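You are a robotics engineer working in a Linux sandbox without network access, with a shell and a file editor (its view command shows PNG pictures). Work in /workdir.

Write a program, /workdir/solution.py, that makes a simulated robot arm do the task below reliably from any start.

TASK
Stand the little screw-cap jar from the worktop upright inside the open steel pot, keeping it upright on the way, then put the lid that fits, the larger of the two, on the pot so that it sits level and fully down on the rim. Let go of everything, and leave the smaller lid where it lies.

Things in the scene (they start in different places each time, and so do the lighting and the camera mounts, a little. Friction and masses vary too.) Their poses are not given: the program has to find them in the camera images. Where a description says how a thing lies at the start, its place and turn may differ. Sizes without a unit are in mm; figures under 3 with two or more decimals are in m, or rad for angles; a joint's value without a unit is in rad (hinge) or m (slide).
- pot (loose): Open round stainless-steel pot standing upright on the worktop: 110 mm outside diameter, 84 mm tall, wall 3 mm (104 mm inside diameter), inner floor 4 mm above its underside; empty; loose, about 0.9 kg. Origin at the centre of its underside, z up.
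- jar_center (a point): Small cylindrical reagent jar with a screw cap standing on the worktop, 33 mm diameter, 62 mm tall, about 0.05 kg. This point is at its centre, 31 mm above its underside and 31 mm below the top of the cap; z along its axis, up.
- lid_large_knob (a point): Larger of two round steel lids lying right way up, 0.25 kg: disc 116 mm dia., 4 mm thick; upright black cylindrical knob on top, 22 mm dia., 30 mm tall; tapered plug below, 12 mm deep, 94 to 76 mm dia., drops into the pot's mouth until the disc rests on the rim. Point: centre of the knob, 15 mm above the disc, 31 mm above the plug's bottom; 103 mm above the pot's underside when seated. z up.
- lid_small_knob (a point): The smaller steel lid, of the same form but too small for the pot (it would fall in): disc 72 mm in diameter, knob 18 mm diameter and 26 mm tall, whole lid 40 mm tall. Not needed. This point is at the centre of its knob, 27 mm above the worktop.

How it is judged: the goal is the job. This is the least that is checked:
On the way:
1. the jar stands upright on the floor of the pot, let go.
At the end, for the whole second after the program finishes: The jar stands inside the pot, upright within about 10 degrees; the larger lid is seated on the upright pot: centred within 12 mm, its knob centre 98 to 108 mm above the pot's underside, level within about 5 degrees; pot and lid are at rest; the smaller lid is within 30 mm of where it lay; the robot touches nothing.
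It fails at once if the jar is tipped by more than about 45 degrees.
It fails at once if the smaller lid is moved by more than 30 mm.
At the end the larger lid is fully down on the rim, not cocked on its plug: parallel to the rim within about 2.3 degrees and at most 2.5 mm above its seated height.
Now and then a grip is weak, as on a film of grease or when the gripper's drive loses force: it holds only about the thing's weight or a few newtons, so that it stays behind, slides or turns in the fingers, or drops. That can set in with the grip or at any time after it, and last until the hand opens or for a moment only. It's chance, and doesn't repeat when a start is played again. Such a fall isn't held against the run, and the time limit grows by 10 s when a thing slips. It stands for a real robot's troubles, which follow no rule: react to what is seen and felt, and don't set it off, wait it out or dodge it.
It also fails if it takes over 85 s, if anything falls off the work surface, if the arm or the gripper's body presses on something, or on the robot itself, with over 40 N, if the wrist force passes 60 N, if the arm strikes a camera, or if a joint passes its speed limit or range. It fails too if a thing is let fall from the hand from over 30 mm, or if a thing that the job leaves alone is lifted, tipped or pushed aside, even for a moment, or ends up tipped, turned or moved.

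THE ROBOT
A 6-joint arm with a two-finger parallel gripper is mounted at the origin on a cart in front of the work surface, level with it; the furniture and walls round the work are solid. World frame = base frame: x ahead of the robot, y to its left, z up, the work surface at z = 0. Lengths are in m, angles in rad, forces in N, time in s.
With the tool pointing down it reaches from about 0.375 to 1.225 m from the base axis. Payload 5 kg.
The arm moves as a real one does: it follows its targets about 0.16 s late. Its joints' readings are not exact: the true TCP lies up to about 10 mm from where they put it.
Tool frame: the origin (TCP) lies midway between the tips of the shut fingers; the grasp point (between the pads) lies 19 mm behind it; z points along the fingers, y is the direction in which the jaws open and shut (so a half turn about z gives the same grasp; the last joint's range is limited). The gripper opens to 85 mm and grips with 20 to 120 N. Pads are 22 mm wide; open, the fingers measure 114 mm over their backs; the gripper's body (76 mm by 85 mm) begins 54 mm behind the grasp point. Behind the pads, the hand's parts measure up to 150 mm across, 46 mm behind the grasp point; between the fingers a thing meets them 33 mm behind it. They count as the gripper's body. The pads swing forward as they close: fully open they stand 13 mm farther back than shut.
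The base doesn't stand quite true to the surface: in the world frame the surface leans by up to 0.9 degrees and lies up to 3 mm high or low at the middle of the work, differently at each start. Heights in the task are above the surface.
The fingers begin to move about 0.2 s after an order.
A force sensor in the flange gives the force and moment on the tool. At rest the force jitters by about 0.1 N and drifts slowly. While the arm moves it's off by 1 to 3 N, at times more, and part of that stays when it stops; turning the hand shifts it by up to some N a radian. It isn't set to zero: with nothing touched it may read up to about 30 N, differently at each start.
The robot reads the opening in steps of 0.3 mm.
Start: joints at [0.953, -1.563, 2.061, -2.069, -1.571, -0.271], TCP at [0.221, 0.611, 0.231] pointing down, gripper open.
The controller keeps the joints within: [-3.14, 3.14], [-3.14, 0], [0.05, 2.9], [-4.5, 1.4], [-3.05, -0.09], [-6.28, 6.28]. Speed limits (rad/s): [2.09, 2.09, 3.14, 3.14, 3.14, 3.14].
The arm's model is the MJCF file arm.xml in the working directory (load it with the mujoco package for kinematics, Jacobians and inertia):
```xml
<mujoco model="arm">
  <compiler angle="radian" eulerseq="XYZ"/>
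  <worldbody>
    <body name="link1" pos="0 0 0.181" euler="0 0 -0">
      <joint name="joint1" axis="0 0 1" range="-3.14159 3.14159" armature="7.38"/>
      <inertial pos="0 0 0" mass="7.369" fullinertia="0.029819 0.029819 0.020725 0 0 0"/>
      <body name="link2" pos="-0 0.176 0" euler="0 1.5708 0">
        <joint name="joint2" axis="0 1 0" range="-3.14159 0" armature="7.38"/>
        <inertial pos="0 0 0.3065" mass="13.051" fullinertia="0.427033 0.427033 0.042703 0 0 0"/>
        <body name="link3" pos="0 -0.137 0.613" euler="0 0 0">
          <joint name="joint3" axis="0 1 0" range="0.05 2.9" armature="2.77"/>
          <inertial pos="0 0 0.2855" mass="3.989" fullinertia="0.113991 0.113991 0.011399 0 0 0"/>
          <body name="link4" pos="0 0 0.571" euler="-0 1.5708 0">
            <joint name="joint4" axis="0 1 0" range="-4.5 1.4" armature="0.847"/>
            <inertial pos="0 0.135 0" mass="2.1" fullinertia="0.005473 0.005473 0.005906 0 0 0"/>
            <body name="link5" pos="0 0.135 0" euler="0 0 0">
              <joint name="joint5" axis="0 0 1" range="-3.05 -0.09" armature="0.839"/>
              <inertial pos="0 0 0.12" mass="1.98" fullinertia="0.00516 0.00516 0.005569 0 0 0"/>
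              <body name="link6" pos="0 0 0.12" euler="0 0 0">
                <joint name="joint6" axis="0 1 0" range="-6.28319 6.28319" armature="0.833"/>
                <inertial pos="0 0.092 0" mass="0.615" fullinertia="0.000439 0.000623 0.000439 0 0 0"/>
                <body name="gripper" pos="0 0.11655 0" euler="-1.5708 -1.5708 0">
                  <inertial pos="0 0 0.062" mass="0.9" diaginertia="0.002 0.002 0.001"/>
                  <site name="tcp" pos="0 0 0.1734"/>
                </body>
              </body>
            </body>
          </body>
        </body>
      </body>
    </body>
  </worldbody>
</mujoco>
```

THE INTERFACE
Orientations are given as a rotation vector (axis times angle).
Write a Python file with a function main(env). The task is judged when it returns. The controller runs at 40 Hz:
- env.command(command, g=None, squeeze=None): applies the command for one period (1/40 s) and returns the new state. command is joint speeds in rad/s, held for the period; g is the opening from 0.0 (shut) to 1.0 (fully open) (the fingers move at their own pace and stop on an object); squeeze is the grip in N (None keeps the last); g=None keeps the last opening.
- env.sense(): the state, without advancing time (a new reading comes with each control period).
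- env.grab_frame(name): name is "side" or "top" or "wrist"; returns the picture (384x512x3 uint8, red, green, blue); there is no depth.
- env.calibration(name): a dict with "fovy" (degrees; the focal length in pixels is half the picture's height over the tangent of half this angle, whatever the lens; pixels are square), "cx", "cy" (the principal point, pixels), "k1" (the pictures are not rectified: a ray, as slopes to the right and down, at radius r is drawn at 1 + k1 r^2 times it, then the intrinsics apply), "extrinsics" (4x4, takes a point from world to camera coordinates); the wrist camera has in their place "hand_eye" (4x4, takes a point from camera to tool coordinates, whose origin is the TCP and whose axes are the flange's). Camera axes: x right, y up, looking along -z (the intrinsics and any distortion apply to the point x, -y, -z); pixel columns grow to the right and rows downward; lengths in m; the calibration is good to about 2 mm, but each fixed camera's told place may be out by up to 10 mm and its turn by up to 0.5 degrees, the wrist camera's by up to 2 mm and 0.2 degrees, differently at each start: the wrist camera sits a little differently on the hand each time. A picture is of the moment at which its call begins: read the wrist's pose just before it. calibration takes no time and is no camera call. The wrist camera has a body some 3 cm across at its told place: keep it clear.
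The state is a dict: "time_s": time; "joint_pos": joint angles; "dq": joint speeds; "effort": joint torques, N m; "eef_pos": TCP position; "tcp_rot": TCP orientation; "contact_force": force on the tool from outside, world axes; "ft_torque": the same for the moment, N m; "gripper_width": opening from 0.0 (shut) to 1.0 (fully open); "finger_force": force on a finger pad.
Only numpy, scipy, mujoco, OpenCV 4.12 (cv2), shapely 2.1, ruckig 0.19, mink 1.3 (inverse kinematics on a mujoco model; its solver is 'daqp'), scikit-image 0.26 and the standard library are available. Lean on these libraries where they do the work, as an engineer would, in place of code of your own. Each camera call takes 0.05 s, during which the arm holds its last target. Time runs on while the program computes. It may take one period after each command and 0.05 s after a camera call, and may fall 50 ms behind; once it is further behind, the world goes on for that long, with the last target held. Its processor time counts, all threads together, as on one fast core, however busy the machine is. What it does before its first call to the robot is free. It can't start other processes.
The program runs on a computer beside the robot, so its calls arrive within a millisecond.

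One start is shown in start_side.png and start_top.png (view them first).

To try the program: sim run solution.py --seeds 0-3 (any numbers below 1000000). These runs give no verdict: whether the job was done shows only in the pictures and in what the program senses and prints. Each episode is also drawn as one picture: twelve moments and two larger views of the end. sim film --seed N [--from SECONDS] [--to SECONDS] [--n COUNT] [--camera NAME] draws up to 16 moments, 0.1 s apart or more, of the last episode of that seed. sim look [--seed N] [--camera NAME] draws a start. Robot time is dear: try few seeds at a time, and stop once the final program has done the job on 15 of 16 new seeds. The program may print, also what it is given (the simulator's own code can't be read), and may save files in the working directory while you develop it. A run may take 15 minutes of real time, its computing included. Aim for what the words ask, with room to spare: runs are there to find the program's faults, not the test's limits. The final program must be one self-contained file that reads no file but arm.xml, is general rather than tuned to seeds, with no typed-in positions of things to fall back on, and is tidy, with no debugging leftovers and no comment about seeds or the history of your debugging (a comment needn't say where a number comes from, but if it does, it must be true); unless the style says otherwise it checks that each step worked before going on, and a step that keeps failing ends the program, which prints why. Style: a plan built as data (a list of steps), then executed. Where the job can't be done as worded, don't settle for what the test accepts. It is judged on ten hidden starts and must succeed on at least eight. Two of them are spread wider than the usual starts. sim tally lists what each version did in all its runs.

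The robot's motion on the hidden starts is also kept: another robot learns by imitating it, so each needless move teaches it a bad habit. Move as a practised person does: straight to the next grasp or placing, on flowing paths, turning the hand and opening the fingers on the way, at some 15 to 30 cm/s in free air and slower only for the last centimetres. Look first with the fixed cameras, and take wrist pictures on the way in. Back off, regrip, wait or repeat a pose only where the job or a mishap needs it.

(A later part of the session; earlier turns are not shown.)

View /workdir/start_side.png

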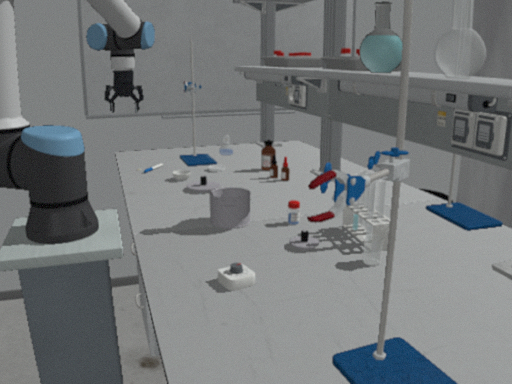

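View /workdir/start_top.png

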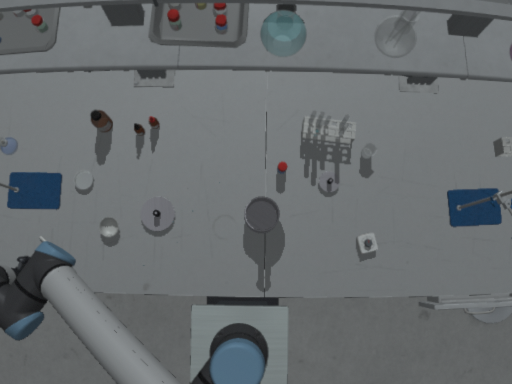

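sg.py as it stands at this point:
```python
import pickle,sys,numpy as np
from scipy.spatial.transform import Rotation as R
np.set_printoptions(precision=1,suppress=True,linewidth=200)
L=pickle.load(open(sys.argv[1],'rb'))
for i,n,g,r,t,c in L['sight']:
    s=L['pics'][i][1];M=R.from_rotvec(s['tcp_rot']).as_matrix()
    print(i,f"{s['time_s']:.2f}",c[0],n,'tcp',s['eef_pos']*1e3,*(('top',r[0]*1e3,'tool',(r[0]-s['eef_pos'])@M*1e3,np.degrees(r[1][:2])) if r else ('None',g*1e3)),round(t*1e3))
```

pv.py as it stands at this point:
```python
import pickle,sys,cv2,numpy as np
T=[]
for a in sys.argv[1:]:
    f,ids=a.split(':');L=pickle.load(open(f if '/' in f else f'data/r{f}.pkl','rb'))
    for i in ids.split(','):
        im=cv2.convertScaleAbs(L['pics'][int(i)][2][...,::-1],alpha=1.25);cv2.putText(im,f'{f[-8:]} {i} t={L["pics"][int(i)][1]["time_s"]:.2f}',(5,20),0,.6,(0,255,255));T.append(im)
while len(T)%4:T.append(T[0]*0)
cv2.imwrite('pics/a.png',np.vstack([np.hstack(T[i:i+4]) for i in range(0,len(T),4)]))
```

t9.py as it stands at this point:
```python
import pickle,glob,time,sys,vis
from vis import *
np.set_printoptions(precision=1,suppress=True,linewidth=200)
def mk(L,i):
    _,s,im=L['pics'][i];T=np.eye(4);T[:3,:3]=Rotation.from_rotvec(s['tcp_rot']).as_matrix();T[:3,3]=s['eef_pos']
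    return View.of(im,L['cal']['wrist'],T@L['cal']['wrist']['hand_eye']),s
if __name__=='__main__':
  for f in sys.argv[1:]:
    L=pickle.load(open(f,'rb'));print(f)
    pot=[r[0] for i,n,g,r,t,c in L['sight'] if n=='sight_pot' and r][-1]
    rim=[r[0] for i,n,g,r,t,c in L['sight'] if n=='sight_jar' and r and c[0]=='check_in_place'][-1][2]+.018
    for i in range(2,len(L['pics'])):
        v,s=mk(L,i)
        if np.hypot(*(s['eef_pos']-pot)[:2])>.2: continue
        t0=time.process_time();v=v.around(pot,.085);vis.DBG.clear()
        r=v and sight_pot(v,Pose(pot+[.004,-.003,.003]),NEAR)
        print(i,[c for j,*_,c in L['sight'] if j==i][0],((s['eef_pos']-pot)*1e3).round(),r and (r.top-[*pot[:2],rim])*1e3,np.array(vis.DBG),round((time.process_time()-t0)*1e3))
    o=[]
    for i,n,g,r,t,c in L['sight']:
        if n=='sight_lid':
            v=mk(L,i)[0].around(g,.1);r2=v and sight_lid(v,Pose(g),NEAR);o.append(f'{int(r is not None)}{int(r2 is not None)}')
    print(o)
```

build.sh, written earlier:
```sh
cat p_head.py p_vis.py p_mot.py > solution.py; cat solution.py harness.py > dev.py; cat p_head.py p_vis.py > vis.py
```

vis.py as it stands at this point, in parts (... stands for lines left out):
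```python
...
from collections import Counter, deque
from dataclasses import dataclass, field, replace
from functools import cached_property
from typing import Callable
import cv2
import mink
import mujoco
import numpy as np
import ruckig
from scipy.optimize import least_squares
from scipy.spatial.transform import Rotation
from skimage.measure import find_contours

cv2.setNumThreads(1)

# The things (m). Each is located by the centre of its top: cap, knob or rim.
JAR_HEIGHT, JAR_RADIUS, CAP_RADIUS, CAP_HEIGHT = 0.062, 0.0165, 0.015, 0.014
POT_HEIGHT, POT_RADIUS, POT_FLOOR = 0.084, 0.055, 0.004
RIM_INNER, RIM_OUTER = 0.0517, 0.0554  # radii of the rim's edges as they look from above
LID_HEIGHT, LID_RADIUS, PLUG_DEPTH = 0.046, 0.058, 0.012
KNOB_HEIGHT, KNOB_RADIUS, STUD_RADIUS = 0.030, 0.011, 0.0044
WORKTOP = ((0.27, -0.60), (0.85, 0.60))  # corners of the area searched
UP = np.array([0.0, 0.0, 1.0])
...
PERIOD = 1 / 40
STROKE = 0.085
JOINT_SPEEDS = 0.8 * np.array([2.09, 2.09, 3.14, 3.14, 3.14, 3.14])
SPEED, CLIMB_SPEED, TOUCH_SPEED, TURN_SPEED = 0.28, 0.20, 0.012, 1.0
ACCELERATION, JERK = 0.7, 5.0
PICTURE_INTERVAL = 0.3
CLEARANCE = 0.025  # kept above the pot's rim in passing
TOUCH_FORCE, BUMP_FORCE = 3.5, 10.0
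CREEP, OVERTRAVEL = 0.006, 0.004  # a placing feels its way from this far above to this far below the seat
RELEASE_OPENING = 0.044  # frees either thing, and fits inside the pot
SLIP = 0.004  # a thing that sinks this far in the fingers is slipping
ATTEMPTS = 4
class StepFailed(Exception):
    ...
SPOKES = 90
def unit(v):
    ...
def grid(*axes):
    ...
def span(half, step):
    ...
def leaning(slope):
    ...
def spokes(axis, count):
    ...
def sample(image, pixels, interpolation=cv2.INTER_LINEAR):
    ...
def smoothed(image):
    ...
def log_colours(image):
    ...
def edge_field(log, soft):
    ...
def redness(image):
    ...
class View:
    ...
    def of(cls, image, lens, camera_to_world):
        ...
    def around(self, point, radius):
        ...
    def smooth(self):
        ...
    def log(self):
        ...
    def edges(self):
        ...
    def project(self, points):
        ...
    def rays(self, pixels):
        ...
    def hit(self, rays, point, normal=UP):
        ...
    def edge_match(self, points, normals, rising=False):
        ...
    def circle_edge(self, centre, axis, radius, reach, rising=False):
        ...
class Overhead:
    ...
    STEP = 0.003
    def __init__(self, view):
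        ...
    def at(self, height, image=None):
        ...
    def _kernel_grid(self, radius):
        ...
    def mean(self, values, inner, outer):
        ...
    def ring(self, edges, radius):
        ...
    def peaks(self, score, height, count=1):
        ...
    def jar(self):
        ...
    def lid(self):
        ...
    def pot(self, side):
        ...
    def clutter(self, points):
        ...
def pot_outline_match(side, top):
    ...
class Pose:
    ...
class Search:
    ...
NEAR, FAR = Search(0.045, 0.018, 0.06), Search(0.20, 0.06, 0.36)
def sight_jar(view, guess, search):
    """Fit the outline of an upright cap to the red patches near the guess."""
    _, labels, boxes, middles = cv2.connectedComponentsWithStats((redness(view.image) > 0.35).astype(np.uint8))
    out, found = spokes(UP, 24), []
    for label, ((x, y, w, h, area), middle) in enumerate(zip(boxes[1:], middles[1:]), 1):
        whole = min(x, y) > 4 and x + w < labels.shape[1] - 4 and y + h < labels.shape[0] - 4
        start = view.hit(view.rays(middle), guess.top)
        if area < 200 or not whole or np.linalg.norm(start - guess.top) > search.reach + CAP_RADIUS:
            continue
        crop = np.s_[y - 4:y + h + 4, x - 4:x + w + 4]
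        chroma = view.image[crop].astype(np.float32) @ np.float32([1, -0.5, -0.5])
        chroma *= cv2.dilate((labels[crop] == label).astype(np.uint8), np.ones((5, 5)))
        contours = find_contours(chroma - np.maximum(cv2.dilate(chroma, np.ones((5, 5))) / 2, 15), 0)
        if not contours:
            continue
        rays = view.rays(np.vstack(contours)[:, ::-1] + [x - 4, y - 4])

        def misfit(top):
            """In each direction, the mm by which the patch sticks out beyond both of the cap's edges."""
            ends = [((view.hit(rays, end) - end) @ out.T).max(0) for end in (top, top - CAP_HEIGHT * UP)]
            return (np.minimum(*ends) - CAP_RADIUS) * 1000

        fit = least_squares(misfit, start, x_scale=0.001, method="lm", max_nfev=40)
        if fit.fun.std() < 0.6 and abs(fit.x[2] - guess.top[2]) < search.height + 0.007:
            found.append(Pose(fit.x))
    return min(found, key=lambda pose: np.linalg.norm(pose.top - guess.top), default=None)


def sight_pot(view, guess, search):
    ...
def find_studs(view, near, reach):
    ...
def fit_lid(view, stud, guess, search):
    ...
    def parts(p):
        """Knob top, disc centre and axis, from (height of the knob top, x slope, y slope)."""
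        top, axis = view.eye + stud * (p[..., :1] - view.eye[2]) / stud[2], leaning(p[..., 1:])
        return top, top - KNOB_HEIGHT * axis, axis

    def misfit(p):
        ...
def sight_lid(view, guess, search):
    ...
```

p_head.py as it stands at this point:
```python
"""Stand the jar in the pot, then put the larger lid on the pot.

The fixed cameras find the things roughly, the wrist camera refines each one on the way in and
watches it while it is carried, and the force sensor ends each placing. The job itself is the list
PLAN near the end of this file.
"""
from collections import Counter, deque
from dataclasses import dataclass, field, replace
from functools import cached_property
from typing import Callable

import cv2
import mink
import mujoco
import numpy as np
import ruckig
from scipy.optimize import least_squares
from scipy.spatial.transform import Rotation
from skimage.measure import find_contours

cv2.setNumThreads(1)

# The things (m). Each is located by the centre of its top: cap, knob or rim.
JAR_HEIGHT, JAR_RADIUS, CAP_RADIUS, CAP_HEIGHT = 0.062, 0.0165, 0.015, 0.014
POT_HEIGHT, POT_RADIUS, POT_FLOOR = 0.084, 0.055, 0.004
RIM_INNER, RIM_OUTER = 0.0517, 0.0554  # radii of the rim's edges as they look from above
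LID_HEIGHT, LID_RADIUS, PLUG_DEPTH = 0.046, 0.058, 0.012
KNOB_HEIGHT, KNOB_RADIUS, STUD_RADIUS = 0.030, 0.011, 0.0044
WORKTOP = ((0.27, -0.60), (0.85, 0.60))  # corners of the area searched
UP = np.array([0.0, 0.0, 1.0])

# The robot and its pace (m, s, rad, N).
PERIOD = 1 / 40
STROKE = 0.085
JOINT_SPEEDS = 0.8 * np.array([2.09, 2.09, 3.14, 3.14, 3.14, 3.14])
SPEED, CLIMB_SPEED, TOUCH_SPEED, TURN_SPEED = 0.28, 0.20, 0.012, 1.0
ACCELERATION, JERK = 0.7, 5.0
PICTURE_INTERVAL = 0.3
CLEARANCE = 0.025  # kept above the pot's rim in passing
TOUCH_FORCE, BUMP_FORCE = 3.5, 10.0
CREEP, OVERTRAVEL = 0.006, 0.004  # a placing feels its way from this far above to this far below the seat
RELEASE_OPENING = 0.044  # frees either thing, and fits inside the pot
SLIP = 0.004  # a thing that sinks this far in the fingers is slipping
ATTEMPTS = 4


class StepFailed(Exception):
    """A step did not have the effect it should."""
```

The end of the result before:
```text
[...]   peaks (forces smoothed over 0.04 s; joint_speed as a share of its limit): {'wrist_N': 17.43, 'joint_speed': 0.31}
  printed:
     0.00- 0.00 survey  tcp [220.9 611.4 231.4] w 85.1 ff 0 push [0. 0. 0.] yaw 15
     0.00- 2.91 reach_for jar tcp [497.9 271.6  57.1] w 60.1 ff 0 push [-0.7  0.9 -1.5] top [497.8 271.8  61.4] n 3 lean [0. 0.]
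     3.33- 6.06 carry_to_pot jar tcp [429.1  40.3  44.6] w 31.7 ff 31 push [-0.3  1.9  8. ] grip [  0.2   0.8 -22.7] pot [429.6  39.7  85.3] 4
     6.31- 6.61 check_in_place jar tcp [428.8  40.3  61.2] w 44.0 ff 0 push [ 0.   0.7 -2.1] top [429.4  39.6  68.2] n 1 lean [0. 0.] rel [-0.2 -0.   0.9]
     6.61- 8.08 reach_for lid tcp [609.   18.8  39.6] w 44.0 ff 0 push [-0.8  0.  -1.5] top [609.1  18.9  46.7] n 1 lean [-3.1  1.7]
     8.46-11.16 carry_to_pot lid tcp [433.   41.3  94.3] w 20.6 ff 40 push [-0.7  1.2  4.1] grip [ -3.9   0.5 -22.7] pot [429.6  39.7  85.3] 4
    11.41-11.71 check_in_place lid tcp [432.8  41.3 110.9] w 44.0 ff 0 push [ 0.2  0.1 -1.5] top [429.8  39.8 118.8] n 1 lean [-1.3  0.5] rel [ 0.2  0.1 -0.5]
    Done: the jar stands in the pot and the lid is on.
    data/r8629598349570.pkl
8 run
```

```bash
cd /workdir; python3 sg.py data/r8629598349570.pkl | grep lid; python3 sg.py data/r8538713342561.pkl | grep lid; python3 sg.py data/r8656553259634.pkl | head -16; cat > mo.py <<'E'
import pickle,sys,cv2,numpy as np
T=[]
for f in sys.argv[1:]:
    L=pickle.load(open(f,'rb'));t=np.array([s['time_s'] for s,_,_ in L['states']]);p=np.array([s['eef_pos'] for s,_,_ in L['states']]);w=np.array([s['gripper_width'] for s,_,_ in L['states']])
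    dt=np.diff(t);print(f,'start',t[0].round(2),'gaps',[(t[i].round(2).item(),dt[i].round(3).item()) for i in np.where(dt>.08)[0]])
    v=np.diff(p,axis=0)/dt[:,None];im=np.full((330,1900,3),255,np.uint8)
    def pl(x,y,c): cv2.polylines(im,[np.c_[x,320-y].astype(np.int32)],False,c,1,cv2.LINE_AA)
    for k in(0,.1,.2,.3): pl(np.array([0,1400]),np.array([k,k])*900,(220,220,220))
    pl(t[1:]*70,np.linalg.norm(v,axis=1)*900,(0,0,0));pl(t[1:]*70,np.hypot(*v[:,:2].T)*900,(255,0,0));pl(t*70,p[:,2]*1200,(0,0,255));pl(t*70,w*100,(0,160,0))
    pl(1650-p[:,1]*400,p[:,2]*400+200,(0,0,255));pl(1650-p[:,1]*400,p[:,0]*400-90,(255,0,0))
    T.append(im)
cv2.imwrite('pics/a.png',np.vstack(T))
E
python3 mo.py data/r8608848914532.pkl data/r8629598349570.pkl data/r8656553259634.pkl data/r8568769306368.pkl
```

View /workdir/pics/a.png

```text
14 6.96 reach_for sight_lid tcp [435.7  39.6 114.6] None [605.8  22.8  45.4] 0
15 7.31 reach_for sight_lid tcp [501.5  33.  120.7] top [609.1  18.9  46.7] tool [100.3  41.5  74. ] [-3.1  1.7] 15
16 7.66 reach_for sight_lid tcp [586.9  23.4 114.1] None [609.1  18.9  46.7] 12
17 8.48 carry_to_pot sight_lid tcp [609.3  18.8  24.1] top [605.5  17.3  46.5] tool [ -4.1   0.5 -22.4] [-2.   0.3] 21
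18 8.81 carry_to_pot sight_lid tcp [608.7  18.9  48.6] top [605.2  17.4  71.5] tool [ -3.8   0.6 -22.9] [-1.7 -0.5] 24
19 9.13 carry_to_pot sight_lid tcp [600.8  20.5 111.2] top [597.2  18.9 133.9] tool [ -3.9   0.6 -22.8] [-2.  -0.1] 20
20 9.48 carry_to_pot sight_lid tcp [529.8  28.7 133.3] top [526.2  27.2 156.1] tool [ -3.9   0.5 -22.7] [-2.   0.2] 16
21 9.81 carry_to_pot sight_lid tcp [453.   36.9 133.6] top [449.4  35.4 156.3] tool [ -3.9   0.5 -22.7] [-1.9  0.2] 16
22 11.71 check_in_place sight_lid tcp [432.8  41.3 110.9] top [429.8  39.8 118.8] tool [-3.3  0.7 -7.9] [-1.3  0.5] 19
14 7.67 reach_for sight_lid tcp [564.2 -92.6 117.2] top [ 576.3 -294.7   49.7] tool [ 21.3 201.3  67.6] [-1.  -1.2] 15
15 7.99 reach_for sight_lid tcp [ 568.4 -151.9  123.2] top [ 575.7 -295.7   47.7] tool [ 14.  143.3  75.5] [-0.9 -1.1] 16
16 8.32 reach_for sight_lid tcp [ 572.3 -240.3  123.3] top [ 576.5 -294.5   49.6] tool [ 6.8 54.  73.8] [-1.5 -0.7] 32
17 8.67 reach_for sight_lid tcp [ 575.7 -292.5   84. ] top [ 576.3 -294.5   48. ] tool [ 0.7  1.9 36. ] [-1.3  0.2] 12
18 9.29 carry_to_pot sight_lid tcp [ 576.5 -294.8   26.1] top [ 575.5 -295.3   46. ] tool [ -1.    0.6 -19.9] [-1.4  0.2] 24
19 9.64 carry_to_pot sight_lid tcp [ 576.2 -294.5   55.2] top [ 575.  -295.1   74.9] tool [ -1.2   0.6 -19.6] [-2.5  0.3] 20
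20 9.97 carry_to_pot sight_lid tcp [ 575.2 -283.5  118. ] top [ 574.  -284.1  137.6] tool [ -1.2   0.6 -19.6] [-2.6  0.3] 16
21 10.29 carry_to_pot sight_lid tcp [ 572.3 -215.   138.9] None [ 571.1 -215.6  158.6] 20
22 10.64 carry_to_pot sight_lid tcp [ 569.  -122.5  139.5] top [ 567.6 -123.   158.8] tool [ -1.3   0.6 -19.3] [-0.5  0. ] 16
23 10.97 carry_to_pot sight_lid tcp [566.4 -87.7 131.3] top [565.2 -88.2 150.9] tool [ -1.2   0.6 -19.6] [-2.5  0.3] 24
24 12.62 check_in_place sight_lid tcp [565.5 -86.1 113.2] top [564.7 -87.1 120. ] tool [-0.8  1.  -6.8] [-1.1 -0.1] 20
2 3.04 reach_for sight_jar tcp [506.7  47.4 146.4] None [ 609. -156.   62.] 0
3 3.39 reach_for sight_jar tcp [550.9 -40.  134.8] top [ 603.5 -170.8   64.8] tool [ 42.2 134.5  69.9] [0. 0.] 3
4 3.74 reach_for sight_jar tcp [ 592.1 -121.9  123.9] top [ 601.4 -170.    61.1] tool [11.9 47.5 62.9] [0. 0.] 0
5 4.09 reach_for sight_jar tcp [ 605.4 -160.2  114.8] top [ 602.1 -168.    64.3] tool [-2.5  8.2 50.5] [0. 0.] 4
6 4.89 carry_to_pot sight_jar tcp [ 602.9 -168.9   44.5] top [ 604.1 -170.1   68.8] tool [  1.3   1.  -24.3] [0. 0.] 7
7 5.24 carry_to_pot sight_jar tcp [ 602.6 -168.8   73.9] top [ 603.9 -170.    98.2] tool [  1.4   1.  -24.3] [0. 0.] 4
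8 5.59 recover sight_jar tcp [ 595.  -158.1  136.8] top [ 596.1 -159.4  160.8] tool [  1.3   1.1 -24. ] [0. 0.] 8
9 5.94 recover sight_jar tcp [ 573.8 -134.5  113.5] top [ 574.9 -135.7  137.5] tool [  1.3   1.  -24. ] [0. 0.] 4
10 7.67 recover sight_jar tcp [ 601.6 -167.6   38. ] top [ 602.4 -167.8   68. ] tool [  0.9   0.1 -30. ] [0. 0.] 3
11 8.17 carry_to_pot sight_jar tcp [ 602.6 -167.9   46.8] top [ 602.6 -169.    68.7] tool [  0.1   1.1 -21.9] [0. 0.] 7
12 8.52 carry_to_pot sight_jar tcp [ 602.4 -167.8   76.7] top [ 602.3 -168.8   98.5] tool [  0.1   1.  -21.8] [0. 0.] 4
13 8.84 carry_to_pot sight_jar tcp [ 596.2 -159.   137.5] top [ 596.1 -160.1  159.2] tool [  0.1   1.1 -21.7] [0. 0.] 4
13 8.84 carry_to_pot sight_pot tcp [ 596.2 -159.   137.5] None [506.6 -39.7  87.2] 24
14 9.17 carry_to_pot sight_jar tcp [ 555.5 -103.9  152.3] top [ 555.5 -104.9  174.3] tool [  0.2   1.  -22. ] [0. 0.] 4
14 9.17 carry_to_pot sight_pot tcp [ 555.5 -103.9  152.3] top [501.7 -37.8  84.7] tool [-61.6 -58.9  67.6] [0. 0.] 28
15 9.52 carry_to_pot sight_jar tcp [510.6 -46.4 150.2] top [510.7 -47.4 172.1] tool [  0.2   1.  -21.9] [0. 0.] 4
data/r8608848914532.pkl start 0.24 gaps [(5.32, 0.458)]
data/r8629598349570.pkl start 0.41 gaps []
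data/r8656553259634.pkl start 0.39 gaps []
data/r8568769306368.pkl start 0.32 gaps [(5.18, 0.25)]
```

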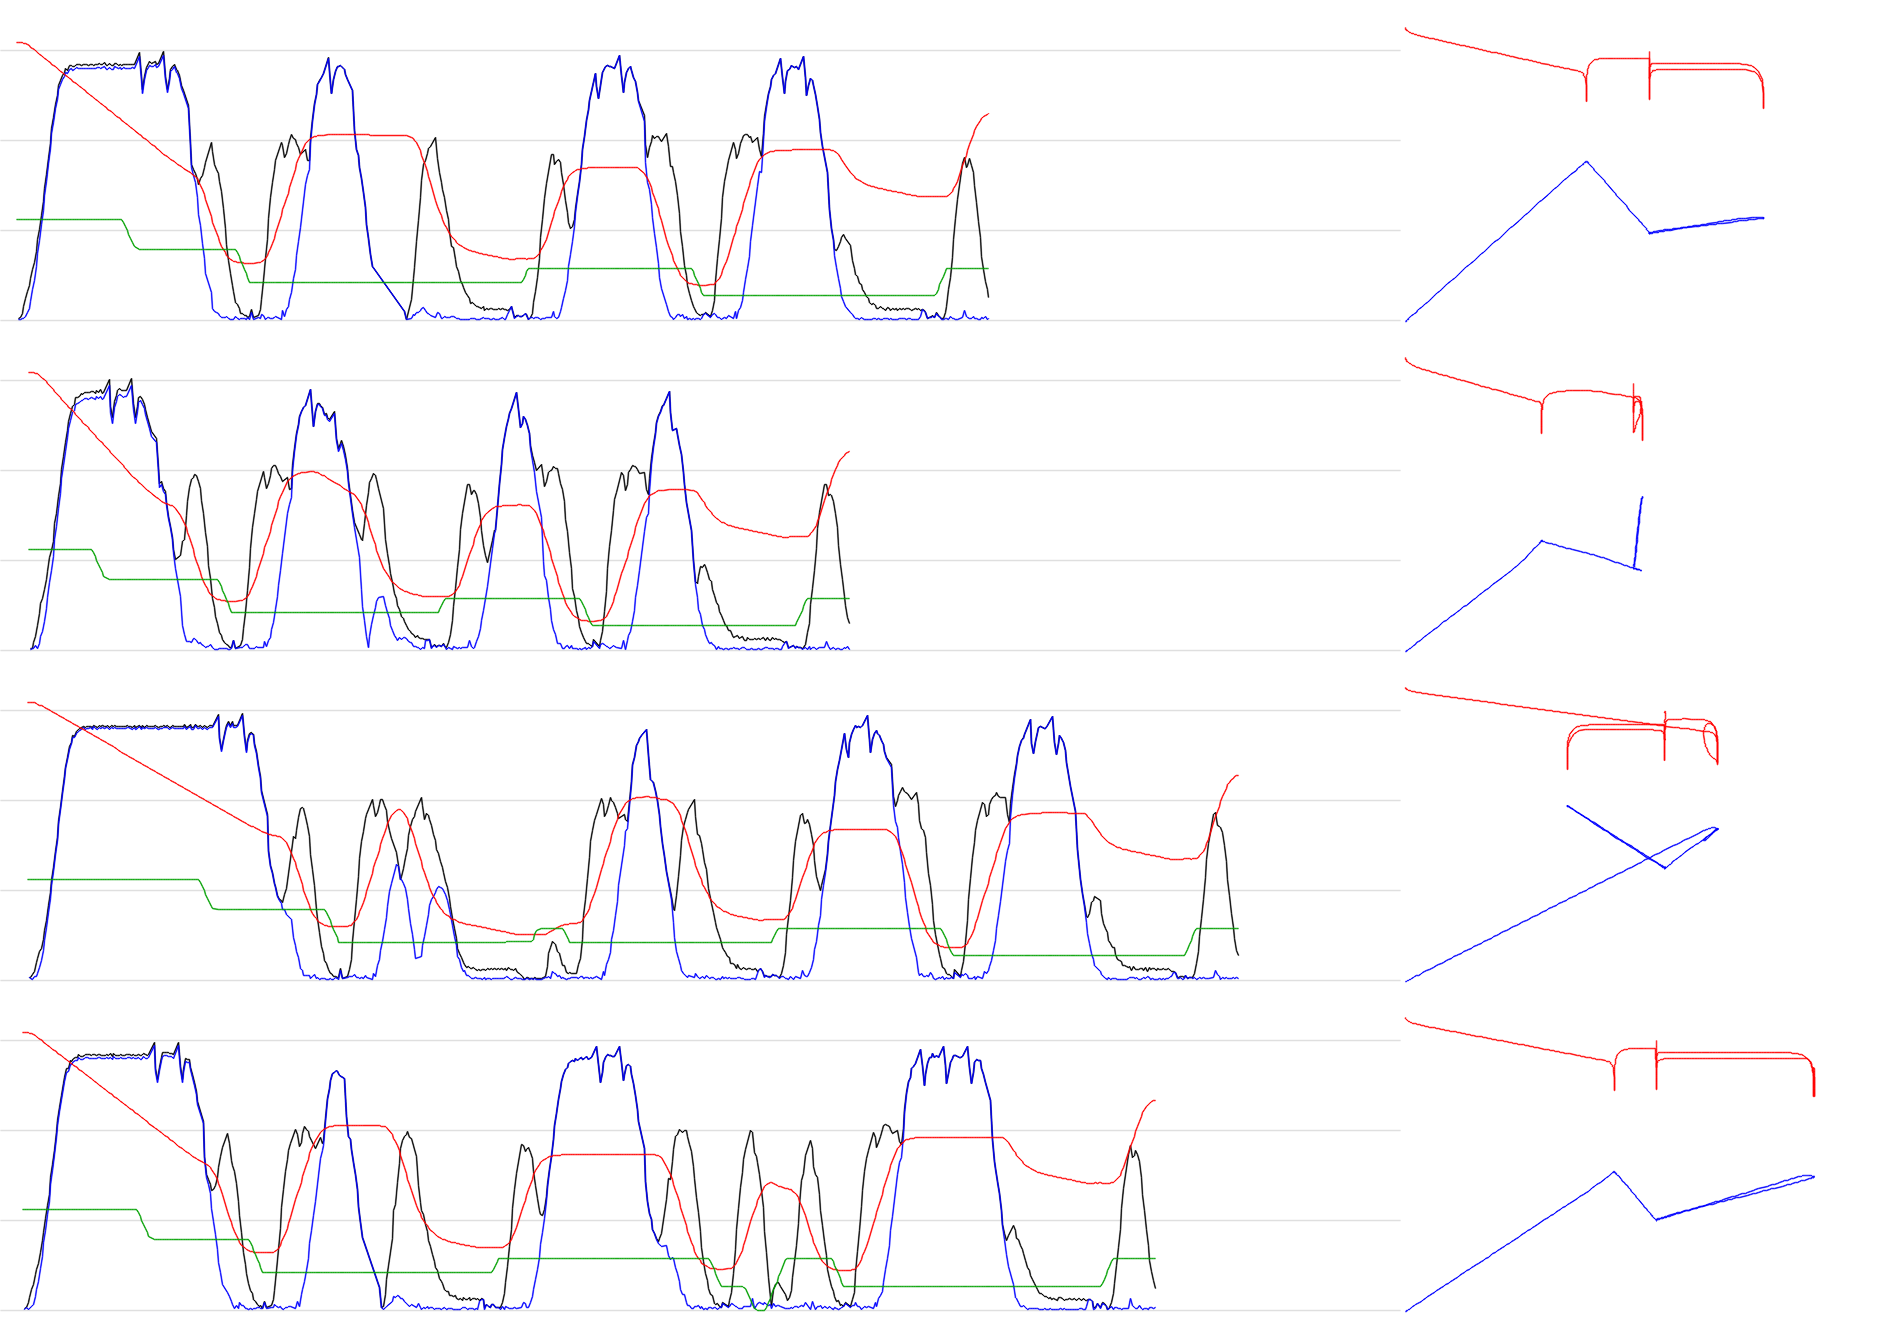

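```bash
cd /workdir; export OMP_NUM_THREADS=1 OPENBLAS_NUM_THREADS=1; python3 sg.py data/r8629598349570.pkl | grep pot | grep -v lid; python3 pv.py 8629598349570:15,16,17,22 8538713342561:17,18,21,22
cat > t11.py <<'E'
from t9 import *
src=open('vis.py').read()
Ls=[pickle.load(open(f,'rb')) for f in sorted(glob.glob('data/r8[2-6]*.pkl'))]
for R,H,lev in((.015,.014,2),(.0152,.014,2),(.0152,.014,3),(.0154,.014,3),(.0154,.012,2),(.0154,.012,3),(.0154,.014,4)):
  ns={};exec(src.replace("np.ones((5, 5))) / 2, 15)",f"np.ones((5, 5))) / {lev}, 15)"),ns);ns['CAP_RADIUS']=R;ns['CAP_HEIGHT']=H;o=[];sh=[]
  for L in Ls:
    S=[x for x in L['sight'] if x[1]=='sight_jar' and x[3]];k=[c[5][0] for c in S].index('carry_to_pot')
    P=[ns['sight_jar'](mk(L,x[0])[0],Pose(x[3][0]),NEAR) for x in S[:k+1]]
    if all(P): o+=[(p.top-P[-1].top) for p in P[:-1]];sh.append(P[-1].top[2]-S[k][3][0][2])
  print(R,H,lev,'far-near',np.mean(o,0)*1e3,np.std(o,0)*1e3,'near shift',np.round(np.mean(sh)*1e3,1))
for h in (.030,.031,.032):
  ns={};exec(src.replace("top - KNOB_HEIGHT * axis",f"top - {h} * axis"),ns);a=[];d=[]
  for L in Ls:
    S=[x for x in L['sight'] if x[1]=='sight_lid' and x[3]];k=[c[5][0] for c in S].index('carry_to_pot') if 'carry_to_pot' in [c[5][0] for c in S] else None
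    if k is None: continue
    P=[ns['sight_lid'](mk(L,x[0])[0].around(x[3][0],.1),Pose(x[3][0]),NEAR) for x in S[:k+1]]
    if P[-1]:
      a.append(P[-1].axis@Rotation.from_rotvec(mk(L,S[k][0])[1]['tcp_rot']).as_matrix());d+=[p.top-P[-1].top for p in P[:-1] if p]
  print(h,np.degrees(np.mean(a,0)[:2]),np.degrees(np.std(a,0)[:2]),np.mean(d,0)*1e3,np.std(d,0)*1e3)
E
python3 t11.py
```

View /workdir/pics/a.png

```text
6 3.36 carry_to_pot sight_jar tcp [498.  271.8  40.7] top [498.3 271.1  62.9] tool [  0.1   0.8 -22.2] [0. 0.] 9
7 3.68 carry_to_pot sight_jar tcp [497.6 271.7  65.4] top [497.9 271.   87.6] tool [  0.1   0.8 -22.2] [0. 0.] 3
8 4.03 carry_to_pot sight_jar tcp [495.  260.9 131.5] top [495.2 260.2 153.4] tool [ -0.    0.7 -21.9] [0. 0.] 8
9 4.36 carry_to_pot sight_jar tcp [476.5 194.5 148.2] top [476.7 193.8 170.1] tool [ -0.    0.8 -21.9] [0. 0.] 3
9 4.36 carry_to_pot sight_pot tcp [476.5 194.5 148.2] top [423.2  19.2  66.3] tool [-97.  155.4  81.9] [0. 0.] 20
10 4.71 carry_to_pot sight_jar tcp [451.1 104.1 142.4] top [451.4 103.4 164.6] tool [  0.1   0.8 -22.2] [0. 0.] 3
10 4.71 carry_to_pot sight_pot tcp [451.1 104.1 142.4] top [425.1  26.6  63.7] tool [-45.2  68.1  78.7] [0. 0.] 22
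11 5.06 carry_to_pot sight_jar tcp [427.5  33.7 129.4] top [427.7  33.  151.5] tool [  0.    0.8 -22.1] [0. 0.] 3
11 5.06 carry_to_pot sight_pot tcp [427.5  33.7 129.4] top [429.3  37.3  80.3] tool [ 2.7 -3.  49.1] [0. 0.] 16
12 5.41 carry_to_pot sight_jar tcp [426.   28.3  78.9] top [426.4  27.6 101.5] tool [  0.2   0.8 -22.7] [0. 0.] 0
12 5.41 carry_to_pot sight_pot tcp [426.   28.3  78.9] top [429.6  40.1  81.3] tool [  6.5 -10.5  -2.4] [0. 0.] 28
0.015 0.014 2 far-near [-1.4 -0.4 -3. ] [0.8 1.4 2. ] near shift 0.0
0.0152 0.014 2 far-near [-1.  -1.1 -4. ] [1.1 1.7 2.1] near shift -1.5
0.0152 0.014 3 far-near [-1.3  0.7 -0.2] [0.6 0.8 1.8] near shift 0.6
0.0154 0.014 3 far-near [-0.8  0.  -1.1] [0.5 0.9 1.8] near shift -0.8
0.0154 0.012 2 far-near [-1.5 -0.6 -4.1] [0.9 1.3 2.7] near shift -1.4
0.0154 0.012 3 far-near [-1.7  1.2 -0.2] [0.7 1.2 2.4] near shift 0.7
0.0154 0.014 4 far-near [-1.   0.8  0.6] [0.6 0.8 1.5] near shift 0.2
0.03 [-1.2 -0.3] [1.2 0.6] [ 0.8 -0.1 -2.1] [1.  1.7 9. ]
0.031 [-0.5 -0.3] [1.4 0.5] [ 0.4 -0.2 -2.6] [0.9 1.5 8.6]
0.032 [ 0.  -0.3] [1.5 0.4] [ 0.  -0.1 -3.3] [1.  1.3 9.5]
```

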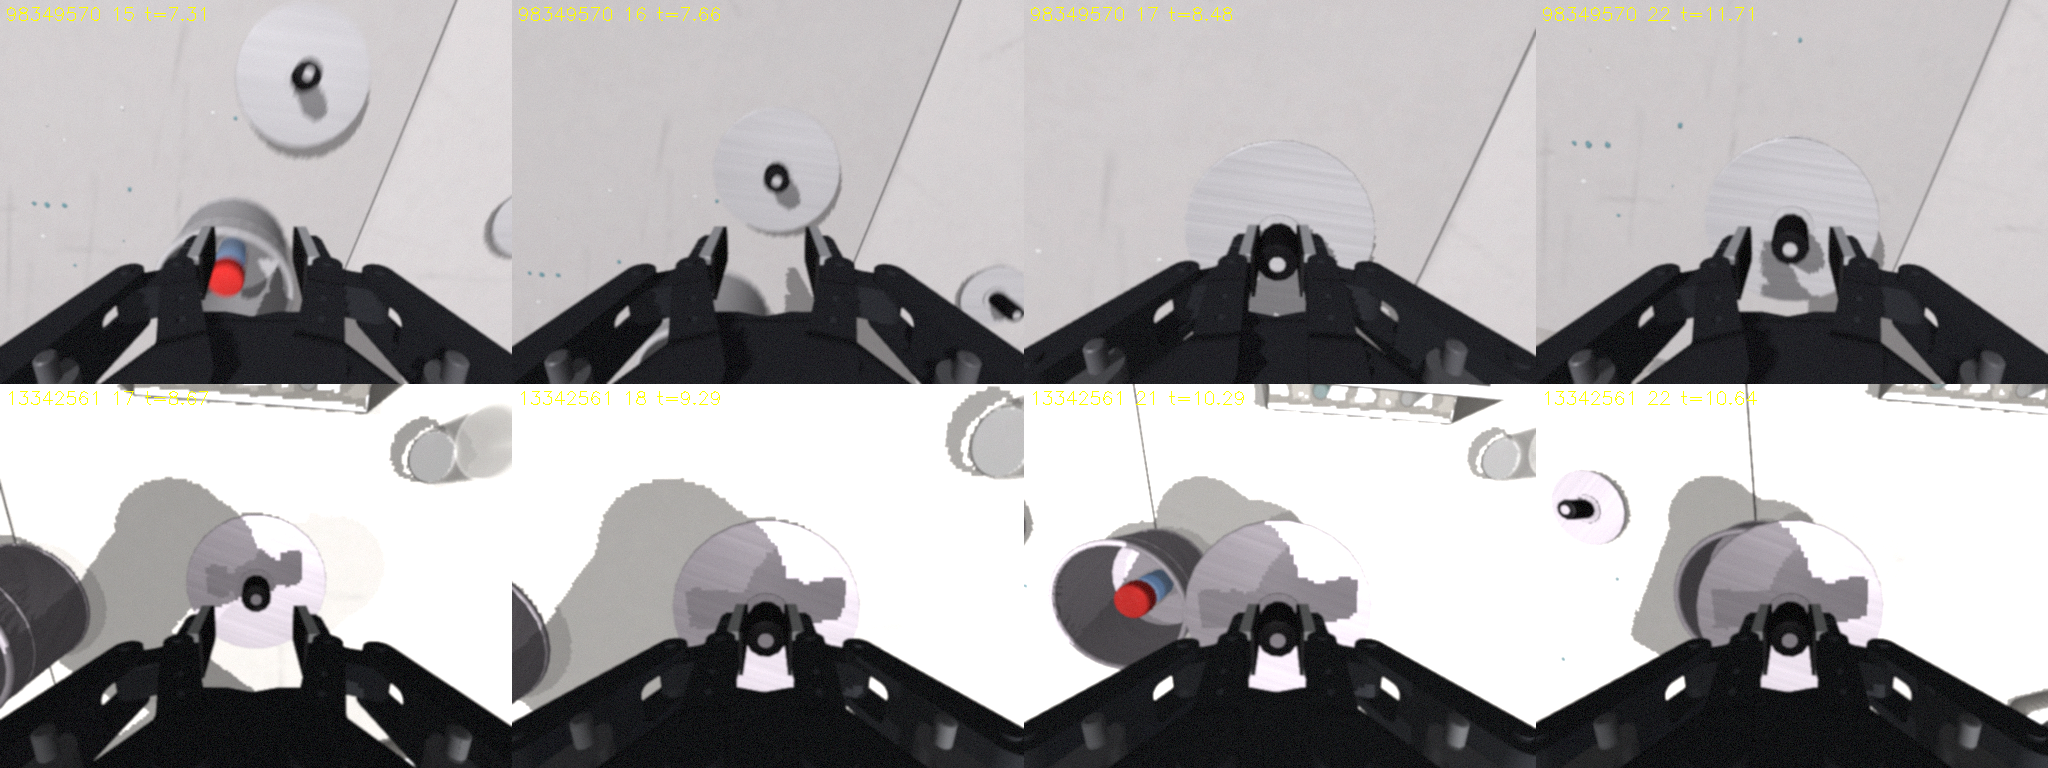

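```bash
cd /workdir; export OMP_NUM_THREADS=1 OPENBLAS_NUM_THREADS=1; 
sed -i 's|np.ones((5, 5))) / 2, 15)|np.ones((5, 5))) / 4, 12)|' p_vis.py; sed -i 's/0.0165, 0.015, 0.014/0.0165, 0.0156, 0.014/' p_head.py; sh build.sh
cat > t12.py <<'E'
from t9 import *
Ls=[pickle.load(open(f,'rb')) for f in sorted(glob.glob('data/r8[2-6]*.pkl'))]
m=mujoco.MjModel.from_xml_path('arm.xml');d=mujoco.MjData(m)
def mk2(L,i,lag):
    _,s,im=L['pics'][i];d.qpos[:]=s['joint_pos']-lag*s['dq'];mujoco.mj_kinematics(m,d);T=np.eye(4);T[:3,:3]=d.site_xmat[0].reshape(3,3);T[:3,3]=d.site_xpos[0]
    return View.of(im,L['cal']['wrist'],T@L['cal']['wrist']['hand_eye'])
for name,fn in(('sight_jar',sight_jar),('sight_lid',sight_lid)):
  rows=[]
  for L in Ls:
    S=[x for x in L['sight'] if x[1]==name and x[3]];c=[c[5][0] for c in S]
    if 'carry_to_pot' not in c: continue
    k=c.index('carry_to_pot');r=fn(mk2(L,S[k][0],0).around(S[k][3][0],.1),Pose(S[k][3][0]),NEAR)
    if not r or r.top[2]>.08 or mk(L,S[k][0])[1]['eef_pos'][2]>.056: continue
    for x in S[:k]:
        v=mk2(L,x[0],0);p=fn(v.around(x[3][0],.1),Pose(x[3][0]),NEAR)
        if not p: continue
        vel=(v.eye-mk2(L,x[0],.01).eye)/.01
        e=v.hit(unit(p.top-v.eye),r.top)-r.top;off=r.top-v.eye
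        rows+=[(vel[j],off[j],e[j],j,v.project(p.top)[1]-192,p.top[2]-r.top[2]) for j in(0,1)]
  R=np.array(rows);A=np.c_[R[:,0],R[:,1],R[:,3]==0,R[:,3]==1,R[:,0]*R[:,4]/192];co=np.linalg.lstsq(A,R[:,2],rcond=None)[0]
  print(name,len(R),'lag ms, scale permille, bx, by, rolling',co*1e3,'resid',(R[:,2]-A@co).std()*1e3,R[:,2].std()*1e3,'dz',R[:,5].mean()*1e3,R[:,5].std()*1e3)
L=pickle.load(open('data/r8629598349570.pkl','rb'));T=[]
for i,n,g,r,t,c in L['sight']:
    if n=='sight_pot':
        v=mk(L,i)[0];im=cv2.resize(v.image,None,fx=3,fy=3,interpolation=cv2.INTER_CUBIC)
        for top,col in((r[0],(255,0,0)),(np.array([.4296,.0397,.0835]),(0,255,0))):
            for q in v.project(top+.0535*spokes(UP,40)): cv2.circle(im,tuple((q*3+1).astype(int)),1,col,-1)
        x,y=(v.project(r[0])*3).astype(int);T.append(cv2.getRectSubPix(im,(500,500),(int(x),int(y))))
cv2.imwrite('pics/a.png',np.hstack(T)[...,::-1])
v=mk(L,16)[0].around(np.array([.6091,.0189,.0467]),.1);print(find_studs(v,np.array([.6091,.0189,.0467]),.045))
E
python3 t12.py
```

View /workdir/pics/a.png

```text
sight_jar 66 lag ms, scale permille, bx, by, rolling [-0.6  8.4 -0.1  0.4  6.3] resid 0.6796768997126765 0.8027323751230842 dz -0.09369360809916226 1.8188091325916047
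sight_lid 56 lag ms, scale permille, bx, by, rolling [  0.8  -0.7   0.2  -0.6 -19.8] resid 0.972241679950395 1.372488921397269 dz 0.6453701268391451 1.9540993806302633
[array([-0.2, -0.1, -1. ])]
```

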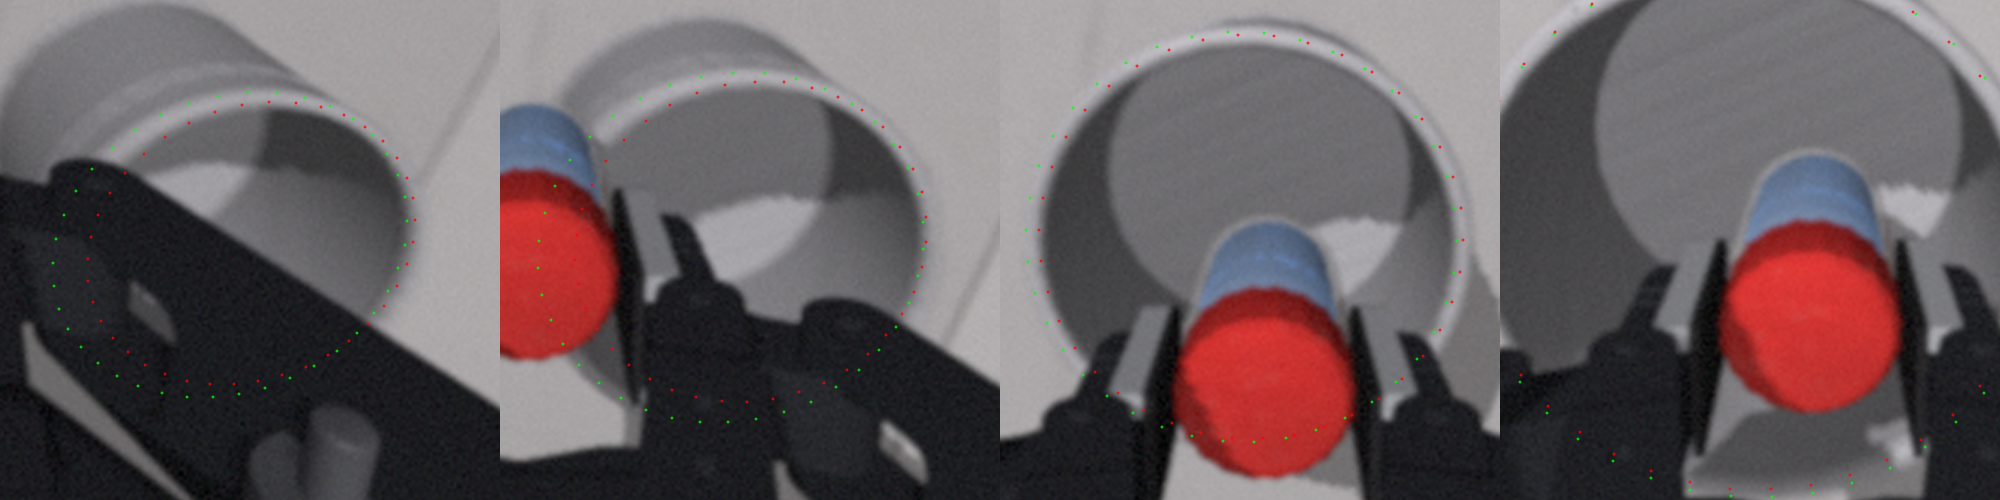

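```bash
cd /workdir; export OMP_NUM_THREADS=1 OPENBLAS_NUM_THREADS=1; cat > t13.py <<'E'
src=open('t12.py').read();exec(src[:src.index('for name')])
allr=[]
for L in Ls:
  rows=[]
  for name,fn in(('sight_jar',sight_jar),('sight_lid',sight_lid)):
    S=[x for x in L['sight'] if x[1]==name and x[3]];c=[c[5][0] for c in S]
    if 'carry_to_pot' not in c: continue
    k=c.index('carry_to_pot');r=fn(mk2(L,S[k][0],0).around(S[k][3][0],.1),Pose(S[k][3][0]),NEAR)
    if not r or r.top[2]>.08 or mk(L,S[k][0])[1]['eef_pos'][2]>.056: continue
    for x in S[:k]:
        v=mk2(L,x[0],0);p=fn(v.around(x[3][0],.1),Pose(x[3][0]),NEAR)
        if not p: continue
        vel=(v.eye-mk2(L,x[0],.01).eye)/.01
        e=v.hit(unit(p.top-v.eye),r.top)-r.top;sp=np.hypot(*vel[:2])
        rows.append(f"{name[6]} v{sp:.2f} row{v.project(p.top)[1]:.0f} d{np.hypot(*(r.top-L['pics'][x[0]][1]['eef_pos'])[:2])*1e3:.0f} e{e[:2]@vel[:2]/sp*1e3:.1f}")
  print(' | '.join(rows))
L=pickle.load(open('data/r8629598349570.pkl','rb'))
import vis
g=np.array([.6091,.0189,.0467]);v=mk(L,16)[0].around(g,.1)
old=View.circle_edge
def ce(s,*a,**k):
    r=old(s,*a,**k);print(a[0],a[1],len(r));return r
View.circle_edge=ce;print(sight_lid(v,Pose(g,leaning(np.radians([-3.1,1.7]))),NEAR));print(sight_lid(v,Pose(g),NEAR))
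E
python3 t13.py
```

```text
j v0.31 row140 d137 e-0.6 | j v0.24 row181 d42 e-0.8 | l v0.25 row152 d84 e0.1 | l v0.11 row204 d13 e0.7
j v0.31 row132 d156 e0.2 | j v0.28 row165 d66 e0.2 | j v0.08 row211 d5 e0.6 | l v0.17 row253 d228 e-4.4 | l v0.28 row233 d142 e-2.8 | l v0.23 row213 d48 e-1.7 | l v0.03 row224 d4 e-1.1
j v0.31 row155 d142 e-1.0 | j v0.25 row184 d49 e-1.1
j v0.30 row230 d139 e1.1 | j v0.25 row218 d51 e-0.0 | j v0.04 row219 d0 e-1.0
j v0.32 row126 d140 e-0.9 | j v0.24 row170 d47 e-0.9 | j v0.05 row216 d4 e-1.1 | l v0.08 row178 d203 e2.9 | l v0.27 row184 d144 e1.5 | l v0.25 row193 d55 e0.0 | l v0.04 row215 d3 e-0.8
j v0.31 row112 d149 e-0.7 | j v0.24 row162 d55 e-0.8 | j v0.07 row213 d7 e-0.7 | l v0.28 row159 d135 e0.2 | l v0.22 row190 d41 e0.4 | l v0.03 row222 d2 e0.3
j v0.31 row134 d149 e0.2 | j v0.27 row175 d59 e-0.2 | j v0.06 row216 d3 e-0.2 | l v0.26 row127 d60 e1.2 | l v0.08 row200 d6 e0.4
j v0.31 row154 d138 e-0.4 | j v0.24 row182 d45 e-0.9 | j v0.03 row221 d3 e-1.2 | l v0.28 row179 d143 e0.6 | l v0.20 row201 d52 e-0.5 | l v0.07 row208 d17 e-0.6
j v0.31 row143 d147 e-0.1 | j v0.26 row176 d52 e0.1 | j v0.05 row216 d3 e0.5 | l v0.28 row205 d137 e3.5 | l v0.23 row207 d42 e1.7 | l v0.03 row220 d2 e0.7
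j v0.31 row138 d139 e0.9 | j v0.25 row175 d51 e0.3 | j v0.04 row218 d2 e-0.4 | l v0.28 row115 d139 e3.3 | l v0.25 row171 d50 e1.7 | l v0.04 row219 d1 e0.1
j v0.32 row170 d157 e1.6 | j v0.09 row204 d4 e-1.3 | l v0.27 row73 d105 e3.5
j v0.31 row151 d140 e-0.6 | j v0.21 row190 d49 e-1.6 | j v0.08 row213 d10 e-2.0 | l v0.28 row122 d147 e1.4 | l v0.24 row173 d52 e1.7 | l v0.04 row218 d2 e1.1
[0.6 0.  0. ] [ 0. -0.  1.] 56
[0.6 0.  0. ] [ 0. -0.  1.] 54
None
[0.6 0.  0. ] [0. 0. 1.] 53
[0.6 0.  0. ] [0. 0. 1.] 52
None
```

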